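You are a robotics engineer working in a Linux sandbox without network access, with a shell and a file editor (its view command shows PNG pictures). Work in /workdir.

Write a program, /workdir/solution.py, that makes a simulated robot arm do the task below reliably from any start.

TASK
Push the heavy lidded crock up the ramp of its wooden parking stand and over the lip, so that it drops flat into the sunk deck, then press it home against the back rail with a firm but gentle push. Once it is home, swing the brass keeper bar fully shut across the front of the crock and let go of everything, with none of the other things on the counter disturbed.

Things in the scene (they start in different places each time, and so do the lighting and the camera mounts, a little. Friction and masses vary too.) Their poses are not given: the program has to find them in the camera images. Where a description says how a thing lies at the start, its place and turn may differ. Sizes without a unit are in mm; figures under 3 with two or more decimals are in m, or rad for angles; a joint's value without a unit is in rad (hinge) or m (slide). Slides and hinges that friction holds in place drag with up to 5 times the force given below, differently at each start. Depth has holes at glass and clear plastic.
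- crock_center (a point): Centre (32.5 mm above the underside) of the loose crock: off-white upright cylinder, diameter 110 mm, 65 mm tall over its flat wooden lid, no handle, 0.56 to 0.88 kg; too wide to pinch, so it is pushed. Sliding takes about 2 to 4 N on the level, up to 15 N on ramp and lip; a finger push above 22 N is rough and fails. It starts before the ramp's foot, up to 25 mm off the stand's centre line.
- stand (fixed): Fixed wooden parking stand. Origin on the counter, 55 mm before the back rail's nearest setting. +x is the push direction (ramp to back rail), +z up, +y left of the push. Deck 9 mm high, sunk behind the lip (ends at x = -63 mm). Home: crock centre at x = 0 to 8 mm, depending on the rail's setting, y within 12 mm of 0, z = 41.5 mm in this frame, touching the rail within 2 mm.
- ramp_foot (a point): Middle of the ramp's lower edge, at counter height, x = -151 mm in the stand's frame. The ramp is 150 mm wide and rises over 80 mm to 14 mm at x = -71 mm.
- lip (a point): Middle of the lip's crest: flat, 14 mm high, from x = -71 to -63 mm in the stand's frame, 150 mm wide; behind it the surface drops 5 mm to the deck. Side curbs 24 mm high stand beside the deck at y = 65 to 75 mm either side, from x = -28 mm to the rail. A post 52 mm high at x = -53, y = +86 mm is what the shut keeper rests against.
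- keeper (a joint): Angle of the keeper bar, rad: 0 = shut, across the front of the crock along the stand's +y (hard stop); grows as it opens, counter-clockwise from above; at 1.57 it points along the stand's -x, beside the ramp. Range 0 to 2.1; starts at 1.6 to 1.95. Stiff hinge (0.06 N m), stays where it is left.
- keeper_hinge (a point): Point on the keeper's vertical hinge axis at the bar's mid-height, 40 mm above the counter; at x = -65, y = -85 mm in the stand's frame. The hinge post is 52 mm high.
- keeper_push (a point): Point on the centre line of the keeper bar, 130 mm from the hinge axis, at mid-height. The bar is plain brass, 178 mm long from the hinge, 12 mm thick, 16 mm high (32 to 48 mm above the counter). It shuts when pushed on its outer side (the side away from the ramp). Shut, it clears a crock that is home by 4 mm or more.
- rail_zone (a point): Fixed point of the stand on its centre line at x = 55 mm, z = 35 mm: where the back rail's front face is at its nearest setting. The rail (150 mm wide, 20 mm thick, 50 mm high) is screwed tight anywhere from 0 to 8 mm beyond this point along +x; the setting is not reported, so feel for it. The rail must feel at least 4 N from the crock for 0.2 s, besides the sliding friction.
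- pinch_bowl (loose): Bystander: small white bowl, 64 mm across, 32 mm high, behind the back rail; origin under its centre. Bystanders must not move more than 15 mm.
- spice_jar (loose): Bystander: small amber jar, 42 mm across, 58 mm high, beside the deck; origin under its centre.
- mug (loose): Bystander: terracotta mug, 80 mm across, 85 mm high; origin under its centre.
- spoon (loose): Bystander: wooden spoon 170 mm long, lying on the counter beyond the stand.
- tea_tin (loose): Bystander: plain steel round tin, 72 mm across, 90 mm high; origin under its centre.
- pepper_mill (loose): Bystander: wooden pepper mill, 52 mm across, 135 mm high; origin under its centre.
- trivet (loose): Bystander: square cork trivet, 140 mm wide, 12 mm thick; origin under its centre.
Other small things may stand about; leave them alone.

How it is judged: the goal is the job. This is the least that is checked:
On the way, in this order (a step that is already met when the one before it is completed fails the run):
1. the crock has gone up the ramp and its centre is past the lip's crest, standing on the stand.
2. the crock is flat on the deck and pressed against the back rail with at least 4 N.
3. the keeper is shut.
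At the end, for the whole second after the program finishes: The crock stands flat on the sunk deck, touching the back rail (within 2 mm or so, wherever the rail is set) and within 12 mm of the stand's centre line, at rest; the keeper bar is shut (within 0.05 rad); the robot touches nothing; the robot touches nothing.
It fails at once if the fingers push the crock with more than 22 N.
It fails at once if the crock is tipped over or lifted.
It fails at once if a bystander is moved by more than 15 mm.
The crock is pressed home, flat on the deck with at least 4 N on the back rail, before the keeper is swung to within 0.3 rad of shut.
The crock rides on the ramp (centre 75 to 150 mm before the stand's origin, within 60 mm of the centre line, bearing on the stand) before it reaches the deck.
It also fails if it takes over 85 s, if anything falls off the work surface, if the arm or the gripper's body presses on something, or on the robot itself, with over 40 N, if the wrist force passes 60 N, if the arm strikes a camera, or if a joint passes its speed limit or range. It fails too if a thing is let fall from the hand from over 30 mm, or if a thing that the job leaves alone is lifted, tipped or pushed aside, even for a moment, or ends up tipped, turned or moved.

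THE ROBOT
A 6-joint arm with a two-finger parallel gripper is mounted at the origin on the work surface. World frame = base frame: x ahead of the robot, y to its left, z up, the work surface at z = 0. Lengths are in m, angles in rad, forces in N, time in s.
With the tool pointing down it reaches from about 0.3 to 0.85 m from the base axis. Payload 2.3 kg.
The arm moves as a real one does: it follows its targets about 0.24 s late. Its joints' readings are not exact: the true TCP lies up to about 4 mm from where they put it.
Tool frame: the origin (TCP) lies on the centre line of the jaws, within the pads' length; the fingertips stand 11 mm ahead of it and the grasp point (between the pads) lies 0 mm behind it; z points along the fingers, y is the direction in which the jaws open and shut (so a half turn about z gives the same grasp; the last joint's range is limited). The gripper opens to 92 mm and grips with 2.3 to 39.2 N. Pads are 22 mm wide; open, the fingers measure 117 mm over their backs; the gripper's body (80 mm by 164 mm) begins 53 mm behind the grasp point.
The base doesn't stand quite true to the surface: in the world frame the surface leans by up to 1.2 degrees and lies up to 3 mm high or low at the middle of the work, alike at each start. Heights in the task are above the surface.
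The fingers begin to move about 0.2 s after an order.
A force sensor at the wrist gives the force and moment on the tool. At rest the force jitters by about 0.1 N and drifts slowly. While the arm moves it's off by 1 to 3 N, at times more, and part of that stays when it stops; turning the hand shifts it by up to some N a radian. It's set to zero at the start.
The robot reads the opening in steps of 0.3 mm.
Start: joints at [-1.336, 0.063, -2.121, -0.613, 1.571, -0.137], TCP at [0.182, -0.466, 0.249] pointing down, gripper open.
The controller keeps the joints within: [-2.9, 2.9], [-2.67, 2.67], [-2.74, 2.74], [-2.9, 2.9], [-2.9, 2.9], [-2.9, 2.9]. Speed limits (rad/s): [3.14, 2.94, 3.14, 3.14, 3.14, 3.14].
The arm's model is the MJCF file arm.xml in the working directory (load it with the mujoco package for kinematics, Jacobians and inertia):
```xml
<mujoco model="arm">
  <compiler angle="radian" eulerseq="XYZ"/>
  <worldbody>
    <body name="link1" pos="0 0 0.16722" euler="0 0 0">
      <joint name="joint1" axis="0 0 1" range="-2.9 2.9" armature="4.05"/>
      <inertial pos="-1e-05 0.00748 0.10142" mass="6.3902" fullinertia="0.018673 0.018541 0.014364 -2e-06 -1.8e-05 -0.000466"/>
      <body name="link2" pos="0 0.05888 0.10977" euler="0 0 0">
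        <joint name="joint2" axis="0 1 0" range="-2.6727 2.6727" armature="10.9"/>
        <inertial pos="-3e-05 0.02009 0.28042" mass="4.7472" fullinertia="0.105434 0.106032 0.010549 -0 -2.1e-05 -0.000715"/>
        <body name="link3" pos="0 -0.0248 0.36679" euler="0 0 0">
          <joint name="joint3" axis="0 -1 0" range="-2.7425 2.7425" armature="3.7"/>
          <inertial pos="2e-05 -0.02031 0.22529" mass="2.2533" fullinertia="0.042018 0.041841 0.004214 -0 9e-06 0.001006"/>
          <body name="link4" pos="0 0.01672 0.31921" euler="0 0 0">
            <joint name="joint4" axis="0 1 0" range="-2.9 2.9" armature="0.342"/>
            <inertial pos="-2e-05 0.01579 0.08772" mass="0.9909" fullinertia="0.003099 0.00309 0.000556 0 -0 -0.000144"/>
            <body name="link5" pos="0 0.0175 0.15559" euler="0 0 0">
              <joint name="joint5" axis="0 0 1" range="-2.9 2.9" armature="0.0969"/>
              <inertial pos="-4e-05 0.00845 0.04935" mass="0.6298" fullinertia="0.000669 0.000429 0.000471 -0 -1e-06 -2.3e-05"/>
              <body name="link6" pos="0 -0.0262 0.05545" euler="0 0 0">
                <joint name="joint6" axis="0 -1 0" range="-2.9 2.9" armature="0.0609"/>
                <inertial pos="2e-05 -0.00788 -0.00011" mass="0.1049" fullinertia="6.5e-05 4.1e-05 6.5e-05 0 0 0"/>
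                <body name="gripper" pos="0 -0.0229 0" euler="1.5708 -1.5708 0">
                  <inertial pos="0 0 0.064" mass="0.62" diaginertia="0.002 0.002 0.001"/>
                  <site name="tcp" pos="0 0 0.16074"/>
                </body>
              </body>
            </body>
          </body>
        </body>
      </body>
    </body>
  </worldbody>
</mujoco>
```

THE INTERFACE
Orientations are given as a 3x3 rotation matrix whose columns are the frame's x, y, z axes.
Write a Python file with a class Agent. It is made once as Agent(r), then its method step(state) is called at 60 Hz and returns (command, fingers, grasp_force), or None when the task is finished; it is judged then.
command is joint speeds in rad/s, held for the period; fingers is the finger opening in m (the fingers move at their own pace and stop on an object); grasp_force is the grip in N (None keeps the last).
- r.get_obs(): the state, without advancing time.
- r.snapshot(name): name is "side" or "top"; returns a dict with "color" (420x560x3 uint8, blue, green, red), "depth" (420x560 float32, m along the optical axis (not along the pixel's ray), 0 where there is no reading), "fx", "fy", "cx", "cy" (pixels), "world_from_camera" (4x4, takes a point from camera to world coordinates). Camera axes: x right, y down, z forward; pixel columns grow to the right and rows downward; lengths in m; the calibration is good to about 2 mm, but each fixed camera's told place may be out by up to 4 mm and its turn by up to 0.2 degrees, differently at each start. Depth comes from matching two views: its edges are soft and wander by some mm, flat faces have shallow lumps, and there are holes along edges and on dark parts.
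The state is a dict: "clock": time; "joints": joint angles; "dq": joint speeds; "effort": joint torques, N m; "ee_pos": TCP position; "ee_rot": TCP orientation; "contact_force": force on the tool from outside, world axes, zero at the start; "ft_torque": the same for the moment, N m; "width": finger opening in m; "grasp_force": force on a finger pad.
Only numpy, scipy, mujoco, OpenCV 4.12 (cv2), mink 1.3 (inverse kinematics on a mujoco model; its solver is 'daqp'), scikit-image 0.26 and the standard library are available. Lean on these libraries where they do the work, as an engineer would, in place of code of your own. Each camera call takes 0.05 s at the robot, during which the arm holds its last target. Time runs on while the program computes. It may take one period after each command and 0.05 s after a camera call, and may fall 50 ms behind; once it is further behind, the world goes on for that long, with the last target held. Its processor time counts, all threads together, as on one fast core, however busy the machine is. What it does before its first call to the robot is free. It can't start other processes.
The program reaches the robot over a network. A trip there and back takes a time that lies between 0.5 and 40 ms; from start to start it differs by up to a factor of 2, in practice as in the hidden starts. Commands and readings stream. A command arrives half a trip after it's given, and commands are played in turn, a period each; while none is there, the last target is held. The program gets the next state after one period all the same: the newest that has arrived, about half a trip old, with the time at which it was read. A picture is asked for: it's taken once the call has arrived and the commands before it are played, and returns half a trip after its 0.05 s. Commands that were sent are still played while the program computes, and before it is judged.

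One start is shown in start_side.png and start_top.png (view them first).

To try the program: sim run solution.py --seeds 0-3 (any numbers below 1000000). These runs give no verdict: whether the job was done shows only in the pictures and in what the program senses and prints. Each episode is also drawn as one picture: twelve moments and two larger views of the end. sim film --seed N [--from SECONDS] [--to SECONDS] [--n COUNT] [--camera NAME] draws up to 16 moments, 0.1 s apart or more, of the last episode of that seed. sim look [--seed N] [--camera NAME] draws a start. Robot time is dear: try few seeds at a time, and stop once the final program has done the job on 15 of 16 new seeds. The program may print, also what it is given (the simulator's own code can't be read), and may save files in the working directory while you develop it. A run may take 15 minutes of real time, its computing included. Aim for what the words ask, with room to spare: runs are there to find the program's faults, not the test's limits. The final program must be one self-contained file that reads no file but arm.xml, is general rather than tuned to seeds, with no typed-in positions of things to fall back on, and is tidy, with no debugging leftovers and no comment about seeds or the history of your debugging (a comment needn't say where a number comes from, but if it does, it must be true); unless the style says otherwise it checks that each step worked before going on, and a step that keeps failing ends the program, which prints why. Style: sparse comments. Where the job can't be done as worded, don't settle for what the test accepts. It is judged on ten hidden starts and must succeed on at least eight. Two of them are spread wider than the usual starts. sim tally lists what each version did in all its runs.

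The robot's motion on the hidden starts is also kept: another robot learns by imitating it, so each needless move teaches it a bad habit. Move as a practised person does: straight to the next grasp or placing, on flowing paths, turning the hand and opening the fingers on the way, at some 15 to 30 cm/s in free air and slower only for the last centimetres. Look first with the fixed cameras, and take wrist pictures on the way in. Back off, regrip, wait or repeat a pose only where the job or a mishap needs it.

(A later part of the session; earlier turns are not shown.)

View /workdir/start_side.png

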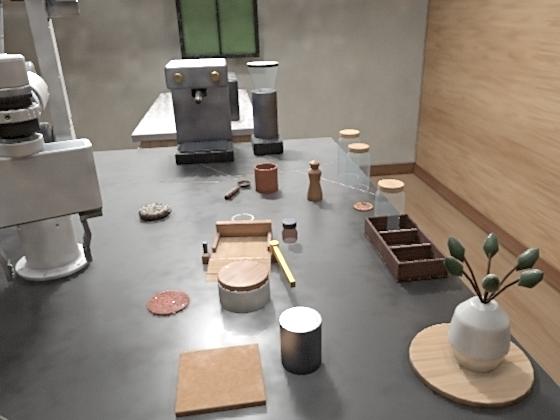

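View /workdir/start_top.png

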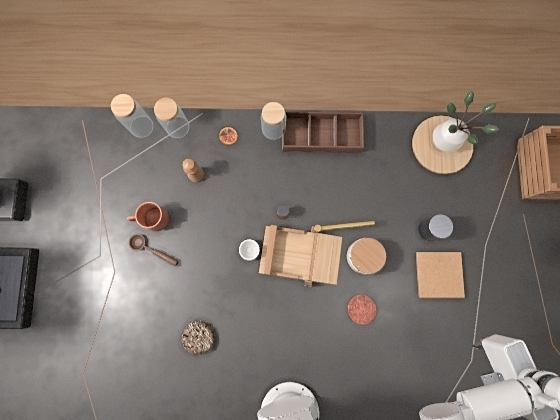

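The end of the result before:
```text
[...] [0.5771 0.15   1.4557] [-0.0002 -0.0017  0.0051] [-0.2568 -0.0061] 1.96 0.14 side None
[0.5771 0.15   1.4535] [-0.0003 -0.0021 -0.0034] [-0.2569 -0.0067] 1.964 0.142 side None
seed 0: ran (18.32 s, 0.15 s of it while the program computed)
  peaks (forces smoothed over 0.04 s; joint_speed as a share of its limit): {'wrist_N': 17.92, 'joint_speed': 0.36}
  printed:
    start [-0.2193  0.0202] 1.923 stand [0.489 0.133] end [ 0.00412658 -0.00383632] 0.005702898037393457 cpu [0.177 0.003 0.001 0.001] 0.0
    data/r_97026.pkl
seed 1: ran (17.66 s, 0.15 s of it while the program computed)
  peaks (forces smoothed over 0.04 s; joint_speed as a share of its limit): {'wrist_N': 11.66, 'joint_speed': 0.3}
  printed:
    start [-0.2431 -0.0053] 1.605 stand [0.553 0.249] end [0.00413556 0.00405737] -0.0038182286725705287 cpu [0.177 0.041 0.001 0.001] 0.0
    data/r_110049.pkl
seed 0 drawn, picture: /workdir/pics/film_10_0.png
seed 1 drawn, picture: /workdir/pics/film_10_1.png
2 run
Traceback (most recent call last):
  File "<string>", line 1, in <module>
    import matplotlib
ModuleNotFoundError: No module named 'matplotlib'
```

View /workdir/pics/film_10_0.png

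```bash
cd /workdir; cat > pl.py <<'E'
import pickle,sys,numpy as np
np.set_printoptions(precision=1,suppress=True,linewidth=200,floatmode='fixed')
L=pickle.load(open(sys.argv[1],'rb'))['log']
for l in L[::int(sys.argv[2])]:
    print('%.2f %-6s'%(l[0],l[1]),l[2][:3]*1e3,l[3]*1e3,'raw',l[4],'F',l[5],'w%.1f'%(l[6]*1e3))
E
python pl.py data/r_97026.pkl 6
```

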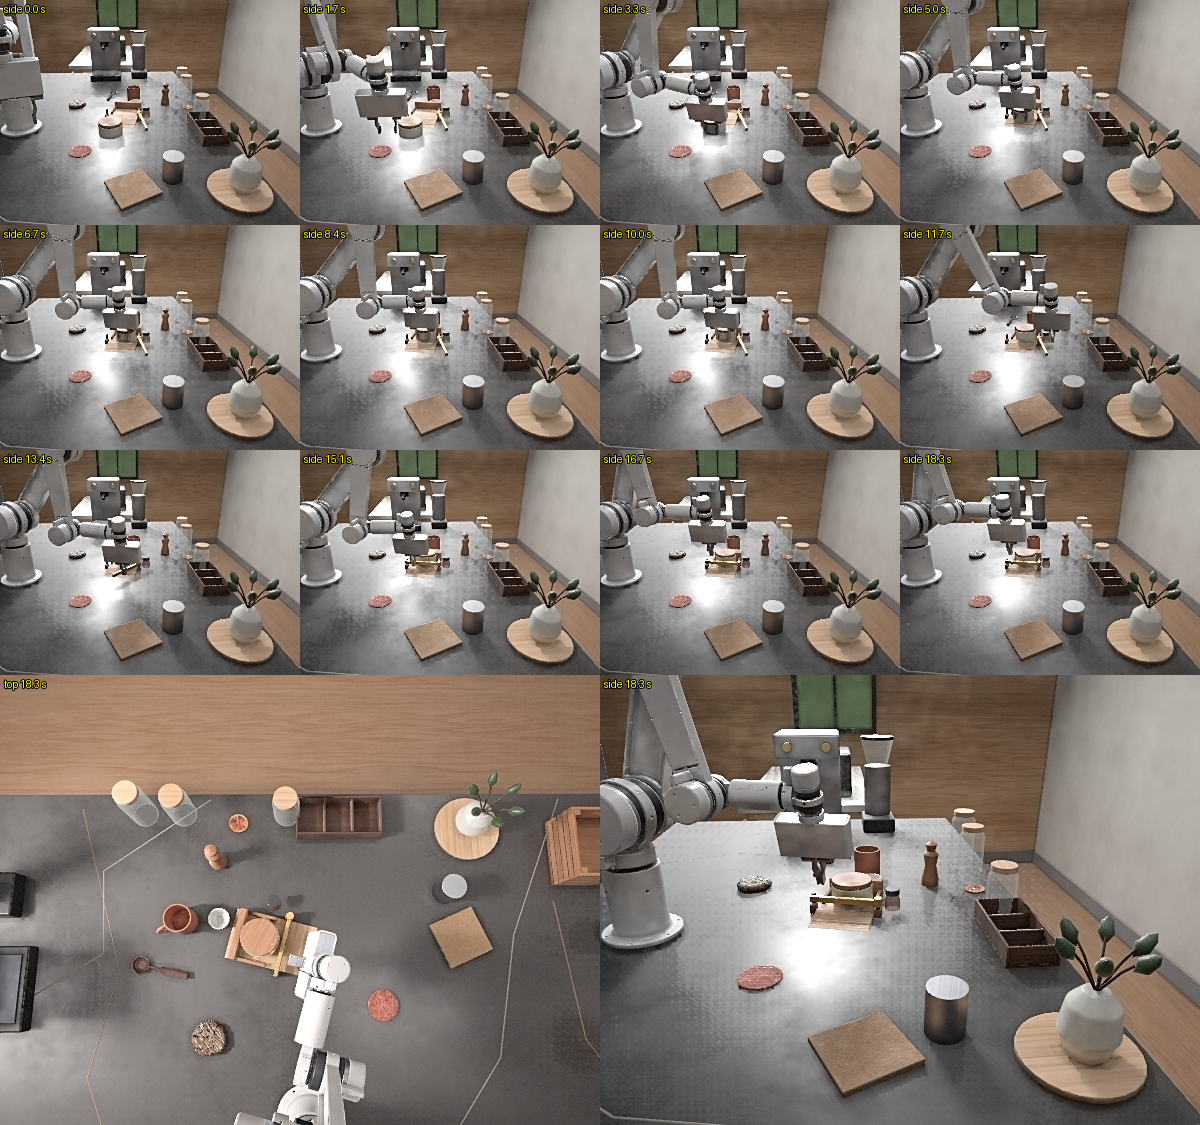

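```text
0.00 push   [-655.7  150.9  248.9] [-655.9  151.0  249.0] raw [0.0 0.0 0.0] F [0.0 0.0 0.0] w91.9
0.31 push   [-651.5  149.1  246.8] [-655.9  151.0  249.0] raw [0.0 0.1 0.0] F [0.0 0.0 0.0] w91.9
0.41 push   [-641.7  144.8  241.8] [-655.7  150.8  248.9] raw [ 0.4 -0.4 -0.3] F [ 0.2 -0.2 -0.2] w91.9
0.51 push   [-626.2  138.2  233.9] [-652.5  149.1  247.4] raw [ 0.2 -0.5 -0.1] F [ 0.1 -0.1 -0.0] w84.7
0.61 push   [-605.4  129.2  223.1] [-644.4  145.5  243.4] raw [ 0.3 -0.9 -0.3] F [ 0.1 -0.5  0.0] w72.3
0.71 push   [-583.1  119.7  211.2] [-631.4  139.7  236.8] raw [ 1.0 -1.1 -0.6] F [ 0.3 -0.4 -0.3] w59.3
0.81 push   [-560.8  110.2  199.1] [-614.1  131.9  227.8] raw [ 0.7 -1.0  0.0] F [ 0.1 -0.2  0.1] w51.3
0.91 push   [-538.6  100.8  186.7] [-594.0  123.1  217.2] raw [ 0.6 -0.1  0.7] F [0.1 0.4 0.6] w50.2
1.01 push   [-516.5   91.6  174.1] [-572.8  113.8  206.2] raw [-0.4  0.4  0.3] F [-0.5  0.4  0.1] w50.0
1.11 push   [-494.4   82.5  161.2] [-551.1  104.4  194.3] raw [-0.4  0.1 -0.0] F [-0.5  0.2 -0.2] w50.0
1.21 push   [-472.5   73.5  147.9] [-529.2   95.0  181.8] raw [-1.1  0.6  0.3] F [-0.4  0.4  0.1] w50.0
1.31 push   [-450.6   64.8  134.3] [-507.3   85.8  169.0] raw [-0.0 -1.4  0.4] F [ 0.2 -0.7  0.1] w50.0
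1.41 push   [-428.9   56.3  120.2] [-485.4   76.6  156.0] raw [-0.7 -0.3  0.4] F [-0.5  0.0  0.2] w50.0
1.51 push   [-407.4   48.1  105.6] [-463.7   67.7  142.5] raw [-0.5  0.7  0.3] F [-0.1  0.5 -0.2] w50.0
1.61 push   [-386.0   40.3   90.4] [-442.0   58.9  128.6] raw [-1.2 -0.1 -0.9] F [-0.4 -0.1 -0.6] w50.0
1.71 push   [-364.7   33.1   74.5] [-420.5   50.5  114.2] raw [-0.4  0.7  0.0] F [0.2 0.4 0.1] w50.0
1.81 push   [-343.6   26.8   58.0] [-399.1   42.4   99.3] raw [-0.4 -0.3  0.5] F [-0.1 -0.3  0.4] w50.0
1.91 push   [-323.5   22.3   42.1] [-377.8   34.8   83.8] raw [ 0.4  0.8 -0.4] F [ 0.3  0.6 -0.2] w50.0
2.01 push   [-307.6   20.4   31.4] [-356.6   28.2   67.6] raw [ 0.4  1.0 -0.2] F [ 0.2  0.3 -0.1] w50.0
2.11 push   [-296.4   20.2   27.2] [-336.4   23.9   51.6] raw [-0.2  0.4 -0.2] F [-0.1 -0.1  0.0] w50.0
2.21 push   [-291.2   20.2   26.8] [-318.8   22.2   38.6] raw [ 0.3 -0.7  0.2] F [ 0.1 -0.7  0.2] w50.0
2.31 push   [-287.2   20.2   26.8] [-305.4   21.7   31.0] raw [-0.8 -0.0 -0.4] F [-0.4  0.0 -0.2] w50.0
2.41 push   [-283.2   20.2   26.8] [-296.8   20.9   28.3] raw [-0.2  0.6  0.3] F [0.1 0.0 0.2] w50.0
2.51 push   [-279.2   20.1   26.8] [-291.3   19.7   28.4] raw [ 0.4 -0.0  0.4] F [ 0.4 -0.2  0.1] w50.0
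2.61 push   [-275.1   20.0   26.8] [-286.7   18.9   28.7] raw [0.2 0.3 0.1] F [ 0.5 -0.0 -0.2] w50.0
2.71 push   [-270.4   19.7   26.8] [-282.7   18.8   28.5] raw [ 2.4 -0.6 -1.2] F [ 2.5 -0.6 -1.1] w50.0
2.81 push   [-264.7   19.2   26.8] [-278.2   18.8   28.1] raw [ 2.6 -0.3 -1.6] F [ 2.7 -0.5 -1.5] w50.0
2.91 push   [-257.9   18.3   26.8] [-273.3   18.8   27.7] raw [ 2.9 -0.2 -1.5] F [ 3.2 -0.5 -1.8] w50.0
3.01 push   [-251.0   17.2   26.8] [-267.7   18.4   27.5] raw [ 4.7 -0.9 -2.2] F [ 4.0 -0.8 -2.1] w50.0
3.11 push   [-244.1   15.9   26.8] [-261.4   17.6   27.5] raw [ 3.0  0.2 -1.6] F [ 3.4 -0.2 -2.0] w50.0
3.21 push   [-237.2   14.4   26.8] [-254.7   16.7   27.4] raw [ 4.1 -0.1 -2.1] F [ 4.2 -0.3 -2.1] w50.0
3.31 push   [-230.4   12.9   26.8] [-247.6   16.1   27.1] raw [ 4.2  0.6 -2.3] F [ 4.2  0.2 -2.5] w50.0
3.41 push   [-223.6   11.3   26.8] [-240.7   15.3   26.9] raw [ 4.1 -0.8 -2.7] F [ 4.4 -0.7 -2.7] w50.0
3.51 push   [-216.8    9.6   26.8] [-233.9   13.5   27.0] raw [ 3.3 -0.2 -1.6] F [ 3.7 -0.6 -2.1] w50.0
3.61 push   [-209.9    8.0   26.8] [-227.2   11.6   27.1] raw [ 3.3 -0.6 -0.9] F [ 3.7 -0.7 -1.5] w50.0
3.71 push   [-203.1    6.4   26.8] [-220.4    9.9   27.1] raw [ 3.8 -0.3 -1.4] F [ 4.0 -0.6 -1.6] w50.0
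3.81 push   [-196.3    4.9   26.8] [-213.6    8.2   27.1] raw [ 3.5 -0.1 -1.0] F [ 3.8 -0.4 -1.5] w50.0
3.91 push   [-189.4    3.5   26.8] [-206.7    6.6   27.2] raw [ 3.1  0.1 -0.9] F [ 3.4 -0.2 -1.2] w50.0
4.01 push   [-182.5    2.3   26.8] [-199.9    5.0   27.2] raw [ 2.8 -0.4 -1.1] F [ 3.2 -0.6 -1.3] w50.0
4.11 push   [-175.6    1.3   26.8] [-193.1    3.6   27.2] raw [ 3.3  0.1 -1.2] F [ 3.6 -0.2 -1.5] w50.0
4.21 push   [-168.6    0.6   26.8] [-186.1    2.3   27.2] raw [ 3.2  0.4 -1.1] F [ 3.7  0.0 -1.2] w50.0
4.31 push   [-161.6    0.1   27.0] [-179.2    1.2   27.2] raw [ 3.1  0.0 -0.6] F [ 3.5 -0.2 -1.1] w50.0
4.41 push   [-154.7    0.0   28.2] [-172.3    0.4   27.2] raw [ 2.9 -0.4 -0.9] F [ 3.3 -0.6 -0.9] w50.0
4.51 push   [-147.9    0.0   29.7] [-165.3   -0.1   27.4] raw [ 3.7  0.2 -0.5] F [ 3.4  0.0 -0.4] w50.0
4.61 push   [-141.4    0.0   32.4] [-158.6   -0.5   28.3] raw [ 4.6  0.4 -2.3] F [ 4.7  0.1 -2.0] w50.0
4.71 push   [-135.1    0.0   35.4] [-151.7   -0.5   29.4] raw [ 4.4  0.2 -0.5] F [ 5.0  0.1 -1.5] w50.0
4.81 push   [-128.7    0.0   38.4] [-144.9   -0.4   31.5] raw [3.8 0.3 0.6] F [4.0 0.1 0.4] w50.0
4.91 push   [-122.4    0.0   41.3] [-138.4   -0.6   34.5] raw [ 3.5  0.6 -0.7] F [ 3.8  0.2 -0.6] w50.0
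5.01 push   [-115.6    0.0   42.6] [-132.0   -1.1   37.9] raw [ 3.6  0.5 -2.0] F [ 3.8  0.3 -1.9] w50.0
5.11 push   [-108.6    0.0   42.2] [-125.4   -1.3   40.9] raw [ 2.6 -0.3 -1.5] F [ 3.0 -0.3 -1.7] w50.0
5.21 push   [-101.6    0.0   41.8] [-118.6   -1.2   42.4] raw [2.0 0.8 0.8] F [2.6 0.2 0.1] w50.0
5.31 push   [-94.6   0.0  41.5] [-111.8   -0.7   42.5] raw [2.1 0.8 1.3] F [2.3 0.5 0.8] w50.0
5.41 push   [-88.6   0.0  41.1] [-104.9   -0.3   42.0] raw [ 1.4 -0.2  1.4] F [ 1.7 -0.2  1.0] w50.0
5.51 push   [-83.9   0.0  40.8] [-98.2  -0.4  41.7] raw [2.1 0.2 0.7] F [ 2.2 -0.0  0.5] w50.0
5.61 push   [-80.2   0.0  40.0] [-92.1  -0.4  41.4] raw [1.4 0.3 0.8] F [ 1.8 -0.1  0.5] w50.0
5.71 push   [-77.4   0.0  38.9] [-86.9  -0.5  41.2] raw [2.1 0.6 0.6] F [2.0 0.2 0.5] w50.0
5.81 push   [-75.2   0.0  37.9] [-82.7  -0.7  40.8] raw [ 1.8  0.4 -0.2] F [ 2.2  0.2 -0.1] w50.0
5.91 push   [-73.4   0.0  37.1] [-79.4  -1.0  40.1] raw [ 2.5  0.3 -2.0] F [ 2.8  0.0 -2.0] w50.0
6.01 push   [-71.9   0.0  36.6] [-76.8  -1.0  39.2] raw [ 2.2  0.3 -2.2] F [ 2.5  0.2 -2.3] w50.0
6.11 push   [-70.8   0.0  36.3] [-74.7  -0.9  38.2] raw [ 2.4  0.4 -2.1] F [ 2.6  0.2 -2.2] w50.0
6.21 feel   [-70.4   0.0  36.2] [-73.0  -0.8  37.5] raw [ 2.7  0.3 -2.1] F [ 2.9  0.1 -2.3] w50.0
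6.31 feel   [-70.0   0.0  36.2] [-71.8  -0.7  37.1] raw [ 2.5  0.2 -1.2] F [ 2.8  0.0 -1.8] w50.0
6.41 feel   [-69.6   0.0  36.2] [-71.0  -0.5  36.7] raw [ 2.4  0.7 -0.6] F [ 2.3  0.5 -0.6] w50.0
6.51 feel   [-69.2   0.0  36.2] [-70.4  -0.6  36.7] raw [ 2.5  0.1 -0.6] F [ 2.6  0.0 -0.7] w50.0
6.61 feel   [-68.8   0.0  36.2] [-69.9  -0.6  36.8] raw [ 2.2  0.3 -0.4] F [ 2.6  0.0 -0.6] w50.0
6.71 feel   [-68.4   0.0  36.2] [-69.5  -0.6  36.8] raw [ 2.2  0.3 -0.5] F [ 2.5  0.1 -0.7] w50.0
6.81 feel   [-68.0   0.0  36.2] [-69.0  -0.6  36.8] raw [ 2.4  0.3 -0.4] F [ 2.6  0.1 -0.6] w50.0
6.91 feel   [-67.6   0.0  36.2] [-68.6  -0.6  36.8] raw [ 2.2  0.0 -0.4] F [ 2.5 -0.0 -0.7] w50.0
7.01 feel   [-67.2   0.0  36.2] [-68.2  -0.6  36.8] raw [ 2.4  0.2 -0.5] F [ 2.5  0.0 -0.6] w50.0
7.11 feel   [-66.8   0.0  36.2] [-67.7  -0.6  36.8] raw [ 2.2  0.1 -0.4] F [ 2.5 -0.1 -0.5] w50.0
7.21 feel   [-66.4   0.0  36.2] [-67.3  -0.7  36.8] raw [ 2.3  0.1 -0.4] F [ 2.5 -0.1 -0.6] w50.0
7.31 feel   [-66.0   0.0  36.2] [-66.9  -0.6  36.8] raw [ 2.2  0.4 -0.2] F [ 2.4  0.0 -0.4] w50.0
7.41 feel   [-65.6   0.0  36.2] [-66.5  -0.6  36.8] raw [ 2.3  0.1 -0.3] F [ 2.5  0.1 -0.5] w50.0
7.51 feel   [-65.2   0.0  36.2] [-66.1  -0.7  36.8] raw [ 2.2  0.2 -0.1] F [ 2.5  0.0 -0.4] w50.0
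7.61 feel   [-64.8   0.0  36.2] [-65.7  -0.7  36.8] raw [ 2.3  0.3 -0.2] F [ 2.5  0.1 -0.4] w50.0
7.71 feel   [-64.4   0.0  36.2] [-65.3  -0.7  36.8] raw [ 2.2  0.3 -0.2] F [ 2.4  0.1 -0.4] w50.0
7.81 feel   [-64.0   0.0  36.2] [-64.9  -0.7  36.8] raw [ 2.2  0.4 -0.1] F [ 2.4  0.2 -0.3] w50.0
7.91 feel   [-63.6   0.0  36.2] [-64.5  -0.7  36.8] raw [ 2.1  0.3 -0.3] F [ 2.4  0.2 -0.4] w50.0
8.01 feel   [-63.2   0.0  36.2] [-64.1  -0.7  36.8] raw [ 2.3  0.3 -0.2] F [ 2.6  0.1 -0.4] w50.0
8.11 feel   [-62.8   0.0  36.2] [-63.7  -0.7  36.8] raw [ 2.3  0.4 -0.2] F [ 2.4  0.2 -0.4] w50.0
8.21 feel   [-62.4   0.0  36.2] [-63.3  -0.7  36.8] raw [ 2.2  0.2 -0.4] F [ 2.4  0.1 -0.5] w50.0
8.31 feel   [-62.0   0.0  36.2] [-62.9  -0.7  36.8] raw [ 2.3  0.3 -0.3] F [ 2.5  0.1 -0.4] w50.0
8.41 feel   [-61.6   0.0  36.2] [-62.5  -0.7  36.8] raw [ 2.4  0.2 -0.3] F [ 2.7  0.1 -0.5] w50.0
8.51 feel   [-61.2   0.0  36.2] [-62.1  -0.7  36.8] raw [ 2.1  0.2 -0.2] F [ 2.5  0.0 -0.4] w50.0
8.61 feel   [-60.8   0.0  36.2] [-61.7  -0.7  36.8] raw [ 2.4  0.3 -0.1] F [ 2.6  0.1 -0.3] w50.0
8.71 feel   [-60.4   0.0  36.2] [-61.3  -0.7  36.8] raw [ 2.5  0.4 -0.3] F [ 2.6  0.1 -0.4] w50.0
8.81 feel   [-60.0   0.0  36.2] [-60.9  -0.7  36.8] raw [ 2.3  0.4 -0.1] F [ 2.5  0.2 -0.3] w50.0
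8.91 feel   [-59.6   0.0  36.2] [-60.5  -0.7  36.8] raw [ 2.4  0.3 -0.2] F [ 2.6  0.1 -0.3] w50.0
9.01 feel   [-59.2   0.0  36.2] [-60.1  -0.7  36.8] raw [ 2.2  0.3 -0.3] F [ 2.6  0.1 -0.4] w50.0
9.11 feel   [-58.8   0.0  36.2] [-59.9  -0.7  36.7] raw [ 3.7 -0.1 -0.5] F [ 3.6 -0.2 -0.7] w50.0
9.21 feel   [-58.4   0.0  36.2] [-59.7  -0.7  36.7] raw [ 5.5 -0.2 -0.9] F [ 5.3 -0.4 -1.1] w50.0
9.31 feel   [-58.0   0.0  36.2] [-59.6  -0.8  36.7] raw [ 7.0 -0.3 -1.5] F [ 6.8 -0.5 -1.6] w50.0
9.41 hold   [-57.7   0.0  36.2] [-59.5  -0.8  36.7] raw [ 8.2 -0.6 -2.2] F [ 8.1 -0.8 -2.2] w50.0
9.51 hold   [-57.7   0.0  36.2] [-59.4  -0.9  36.6] raw [ 9.6 -0.9 -2.6] F [ 9.6 -1.1 -2.7] w50.0
9.61 hold   [-57.7   0.0  36.2] [-59.3  -0.9  36.6] raw [10.7 -1.0 -3.2] F [10.7 -1.2 -3.2] w50.0
9.71 hold   [-57.7   0.0  36.2] [-59.3  -0.9  36.6] raw [11.1 -1.3 -3.3] F [11.3 -1.5 -3.5] w50.0
9.81 hold   [-57.7   0.0  36.2] [-59.3  -0.9  36.6] raw [11.4 -1.3 -3.3] F [11.5 -1.5 -3.5] w50.0
9.91 hold   [-57.7   0.0  36.2] [-59.2  -0.9  36.6] raw [11.5 -1.3 -3.4] F [11.7 -1.5 -3.5] w50.0
10.01 hold   [-57.7   0.0  36.2] [-59.2  -0.9  36.6] raw [11.4 -1.3 -3.4] F [11.7 -1.5 -3.6] w50.0
10.11 hold   [-57.7   0.0  36.2] [-59.2  -0.9  36.6] raw [11.4 -1.5 -3.4] F [11.7 -1.6 -3.6] w50.0
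10.21 hold   [-57.7   0.0  36.2] [-59.2  -0.9  36.6] raw [11.4 -1.3 -3.4] F [11.7 -1.5 -3.6] w50.0
10.31 hold   [-57.7   0.0  36.2] [-59.2  -0.9  36.6] raw [11.5 -1.3 -3.3] F [11.8 -1.5 -3.6] w50.0
10.41 keeper [-57.9  -0.0  36.2] [-59.2  -0.9  36.6] raw [11.5 -1.4 -3.4] F [11.7 -1.5 -3.6] w50.0
10.51 keeper [-63.1  -0.0  37.0] [-59.2  -0.9  36.6] raw [11.4 -1.3 -3.5] F [11.7 -1.5 -3.6] w50.0
10.61 keeper [-73.1  -0.8  43.2] [-59.4  -1.0  36.6] raw [ 8.1 -2.0 -2.2] F [ 9.8 -1.9 -3.1] w50.0
10.71 keeper [-83.8  -5.7  57.2] [-61.3  -1.2  37.7] raw [-0.2  0.5 -0.3] F [ 1.3  0.0 -0.4] w50.0
10.81 keeper [-93.5 -17.0  72.0] [-68.9  -1.2  41.6] raw [ 0.7 -0.2  0.3] F [ 0.9 -0.4 -0.0] w50.0
10.91 keeper [-103.1  -33.9   82.4] [-78.1  -4.7  51.5] raw [0.3 0.8 0.3] F [0.6 0.2 0.2] w50.0
11.01 keeper [-114.3  -57.6   88.9] [-87.4 -13.7  64.4] raw [ 0.2 -0.2 -0.2] F [ 0.5 -0.3 -0.2] w50.0
11.11 keeper [-125.5  -83.1   91.4] [-96.9 -29.0  76.3] raw [0.7 0.1 0.1] F [ 0.7 -0.1 -0.2] w49.0
11.21 keeper [-136.1 -109.0   90.5] [-107.2  -49.5   84.8] raw [-0.9 -0.8  0.3] F [-0.3 -1.2 -0.1] w38.9
11.31 keeper [-146.3 -134.6   85.9] [-117.8  -72.9   89.7] raw [ 1.0  0.1 -0.7] F [ 0.8 -0.4 -0.8] w26.2
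11.41 keeper [-154.1 -155.5   77.0] [-128.5  -97.8   91.4] raw [1.1 1.0 0.8] F [ 1.0  0.2 -0.1] w13.2
11.51 keeper [-159.1 -168.4   64.6] [-138.6 -122.6   89.1] raw [0.2 0.6 0.8] F [0.4 0.2 0.8] w2.3
11.61 keeper [-162.4 -173.3   51.5] [-147.2 -144.2   82.8] raw [ 0.8  0.2 -0.6] F [ 0.7  0.1 -0.6] w0.5
11.71 keeper [-165.7 -170.9   41.7] [-153.8 -159.7   72.7] raw [ 0.5  0.6 -0.7] F [ 1.0  0.5 -1.2] w0.5
11.81 keeper [-169.6 -164.4   38.0] [-158.6 -167.1   60.0] raw [ 0.4  0.4 -0.3] F [ 0.8  0.4 -0.6] w0.5
11.91 keeper [-173.1 -159.5   38.0] [-162.7 -168.1   49.2] raw [-0.0  0.9 -0.2] F [ 0.6  0.6 -0.2] w0.5
12.01 keeper [-176.4 -154.5   38.0] [-166.8 -165.5   43.3] raw [0.4 0.5 0.6] F [0.5 0.4 0.2] w0.5
12.11 keeper [-179.5 -149.4   38.0] [-170.7 -161.6   41.2] raw [ 0.1  0.5 -0.1] F [ 0.2  0.4 -0.2] w0.5
12.21 keeper [-182.4 -143.9   38.0] [-174.3 -157.1   40.1] raw [ 0.3  0.4 -0.4] F [ 0.4  0.3 -0.3] w0.5
12.31 keeper [-185.5 -137.2   38.0] [-177.6 -152.5   39.7] raw [-0.0  0.5 -0.2] F [ 0.1  0.1 -0.3] w0.5
12.41 keeper [-188.8 -128.8   38.0] [-180.8 -147.2   39.5] raw [-0.3 -0.1  0.0] F [-0.1 -0.1 -0.1] w0.5
12.51 keeper [-192.0 -118.3   38.0] [-183.9 -140.9   39.3] raw [-1.4  0.7  0.1] F [-0.9  0.3 -0.4] w0.5
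12.61 keeper [-194.7 -105.3   38.0] [-187.1 -133.2   39.2] raw [-1.7  0.9 -0.7] F [-1.4  0.8 -0.8] w0.5
12.71 keeper [-196.2  -91.4   38.0] [-190.3 -123.5   39.1] raw [-0.5  1.3 -0.7] F [-0.5  1.0 -0.8] w0.5
12.81 keeper [-196.1  -77.4   38.0] [-193.0 -111.9   39.1] raw [-1.2  1.1 -0.4] F [-0.9  0.9 -0.6] w0.5
12.91 keeper [-194.5  -63.5   38.0] [-194.8  -99.0   39.0] raw [-0.7  1.5  0.1] F [-0.5  1.1 -0.3] w0.5
13.01 keeper [-191.5  -49.8   38.0] [-195.3  -85.5   39.0] raw [-0.1  2.2 -0.2] F [-0.1  1.9 -0.5] w0.5
13.11 keeper [-187.1  -36.5   38.0] [-194.5  -71.8   39.0] raw [-1.2  1.9 -0.1] F [-0.7  1.9 -0.4] w0.5
13.21 keeper [-181.2  -23.8   38.0] [-192.7  -58.3   39.0] raw [-0.2  2.3 -0.4] F [-0.3  1.9 -0.7] w0.5
13.31 keeper [-174.1  -11.8   38.0] [-189.6  -45.0   39.0] raw [-0.2  2.3  0.1] F [-0.1  1.8 -0.0] w0.5
13.41 keeper [-165.7   -0.6   38.0] [-184.6  -32.2   39.0] raw [-0.4  2.4 -0.0] F [-0.1  2.1 -0.2] w0.5
13.51 keeper [-156.2    9.6   38.0] [-178.2  -20.0   39.1] raw [-0.4  1.7  0.4] F [-0.0  1.4 -0.1] w0.5
13.61 keeper [-145.6   18.8   38.0] [-170.5   -8.7   39.6] raw [0.1 1.8 0.4] F [0.4 1.6 0.3] w0.5
13.71 keeper [-134.1   26.8   38.0] [-161.7    1.8   39.6] raw [ 0.6  1.4 -0.1] F [ 0.6  1.5 -0.3] w0.5
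13.81 keeper [-123.1   32.9   38.0] [-151.7   11.5   39.5] raw [ 1.2  1.3 -0.5] F [ 1.4  1.3 -0.8] w0.5
13.91 keeper [-114.5   36.8   38.0] [-140.9   20.1   39.4] raw [ 1.2  1.5 -0.4] F [ 1.3  1.2 -0.4] w0.5
14.01 keeper [-107.9   39.2   38.0] [-130.4   27.1   39.2] raw [ 0.9  1.3 -0.9] F [ 1.2  0.9 -1.2] w0.5
14.11 keeper [-103.0   40.8   38.0] [-121.0   32.1   39.0] raw [ 0.6  1.5 -0.8] F [ 0.8  1.1 -1.0] w0.5
14.21 keeper [-99.2  41.9  38.0] [-113.1   35.6   38.8] raw [ 0.7  1.7 -0.5] F [ 0.9  1.2 -0.6] w0.5
14.31 keeper [-96.4  42.6  38.0] [-107.0   38.1   38.6] raw [ 0.7  1.2 -0.4] F [ 1.0  1.2 -0.5] w0.5
14.41 keeper [-94.3  43.1  38.0] [-102.3   39.8   38.6] raw [ 1.0  1.7 -0.2] F [ 1.3  1.3 -0.4] w0.5
14.51 keeper [-92.7  43.5  38.0] [-98.8  41.0  38.6] raw [ 0.8  1.3 -0.6] F [ 1.1  1.1 -0.5] w0.5
14.61 stop   [-91.8  43.6  38.0] [-96.1  41.7  38.6] raw [ 1.2  1.4 -0.3] F [ 1.3  1.2 -0.4] w0.5
14.71 stop   [-91.0  43.6  38.0] [-94.1  42.3  38.6] raw [ 1.0  1.3 -0.2] F [ 1.3  1.1 -0.4] w0.5
14.81 stop   [-90.2  43.6  38.0] [-92.8  42.8  38.5] raw [ 0.8  1.4 -0.5] F [ 1.2  1.1 -0.6] w0.5
14.91 stop   [-89.4  43.6  38.0] [-91.7  43.2  38.4] raw [ 1.2  1.1 -0.2] F [ 1.4  1.0 -0.4] w0.5
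15.01 stop   [-88.6  43.6  38.0] [-90.8  43.6  38.3] raw [ 1.2  1.0 -0.4] F [ 1.4  0.9 -0.6] w0.5
15.11 stop   [-87.8  43.6  38.0] [-89.9  43.6  38.3] raw [ 0.9  0.3 -0.6] F [ 1.2  0.4 -0.7] w0.5
15.21 stop   [-87.0  43.6  38.0] [-89.1  43.5  38.2] raw [ 1.3 -0.6 -0.7] F [ 1.4 -0.6 -0.8] w0.5
15.31 stop   [-86.2  43.6  38.0] [-88.2  43.5  38.2] raw [ 1.3 -0.9 -0.4] F [ 1.4 -1.0 -0.7] w0.5
15.41 stop   [-85.4  43.6  38.0] [-87.7  43.4  38.2] raw [ 3.9 -2.3 -1.7] F [ 3.2 -1.9 -1.2] w0.5
15.51 stop   [-85.0  43.6  38.0] [-87.5  43.4  38.1] raw [ 8.3 -3.9 -3.9] F [ 7.5 -3.8 -3.5] w0.5
15.61 stop   [-85.0  43.6  38.0] [-87.3  43.4  38.1] raw [11.8 -5.3 -6.0] F [11.3 -5.2 -5.7] w0.5
15.71 stop   [-85.0  43.6  38.0] [-87.3  43.4  38.0] raw [13.5 -5.9 -7.3] F [13.4 -5.9 -7.1] w0.5
15.81 stop   [-85.0  43.6  38.0] [-87.2  43.4  38.0] raw [14.5 -6.3 -7.7] F [14.5 -6.4 -7.7] w0.5
15.91 away   [-86.2  43.6  38.0] [-87.2  43.4  38.0] raw [14.6 -6.5 -7.8] F [14.9 -6.6 -8.0] w0.5
16.01 away   [-93.4  43.6  40.2] [-87.2  43.4  38.0] raw [14.7 -6.5 -7.9] F [15.0 -6.7 -8.1] w0.5
16.11 away   [-104.3   43.6   49.8] [-87.6  43.2  38.2] raw [ 5.1 -4.4 -0.2] F [ 8.6 -6.0 -3.3] w0.5
16.21 away   [-115.7   43.6   68.1] [-91.2  42.8  40.1] raw [0.1 0.7 0.5] F [0.5 0.0 0.0] w0.5
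16.31 away   [-125.4   43.6   90.2] [-99.8  43.5  46.7] raw [0.4 0.5 0.3] F [0.6 0.4 0.3] w0.5
16.41 away   [-131.3   43.6  106.5] [-109.7   43.5   60.6] raw [ 0.9 -0.4 -0.2] F [ 1.1 -0.3  0.0] w0.5
16.51 away   [-134.4   43.6  115.9] [-118.8   41.6   80.3] raw [-0.4  0.3 -0.7] F [ 0.3 -0.1 -0.5] w0.5
16.61 away   [-135.0   43.6  118.0] [-125.8   39.7   99.0] raw [ 0.3  0.6 -0.4] F [ 0.6 -0.0 -0.4] w0.5
16.71 away   [-135.0   43.6  118.0] [-130.3   39.5  111.7] raw [-0.3 -0.0 -0.7] F [ 0.1 -0.3 -0.9] w0.5
16.81 away   [-135.0   43.6  118.0] [-132.6   40.5  117.3] raw [-0.1  0.3 -0.7] F [ 0.2  0.0 -0.7] w0.5
16.91 away   [-135.0   43.6  118.0] [-133.7   42.0  117.8] raw [ 0.0  0.6 -0.2] F [ 0.3  0.4 -0.5] w0.5
```

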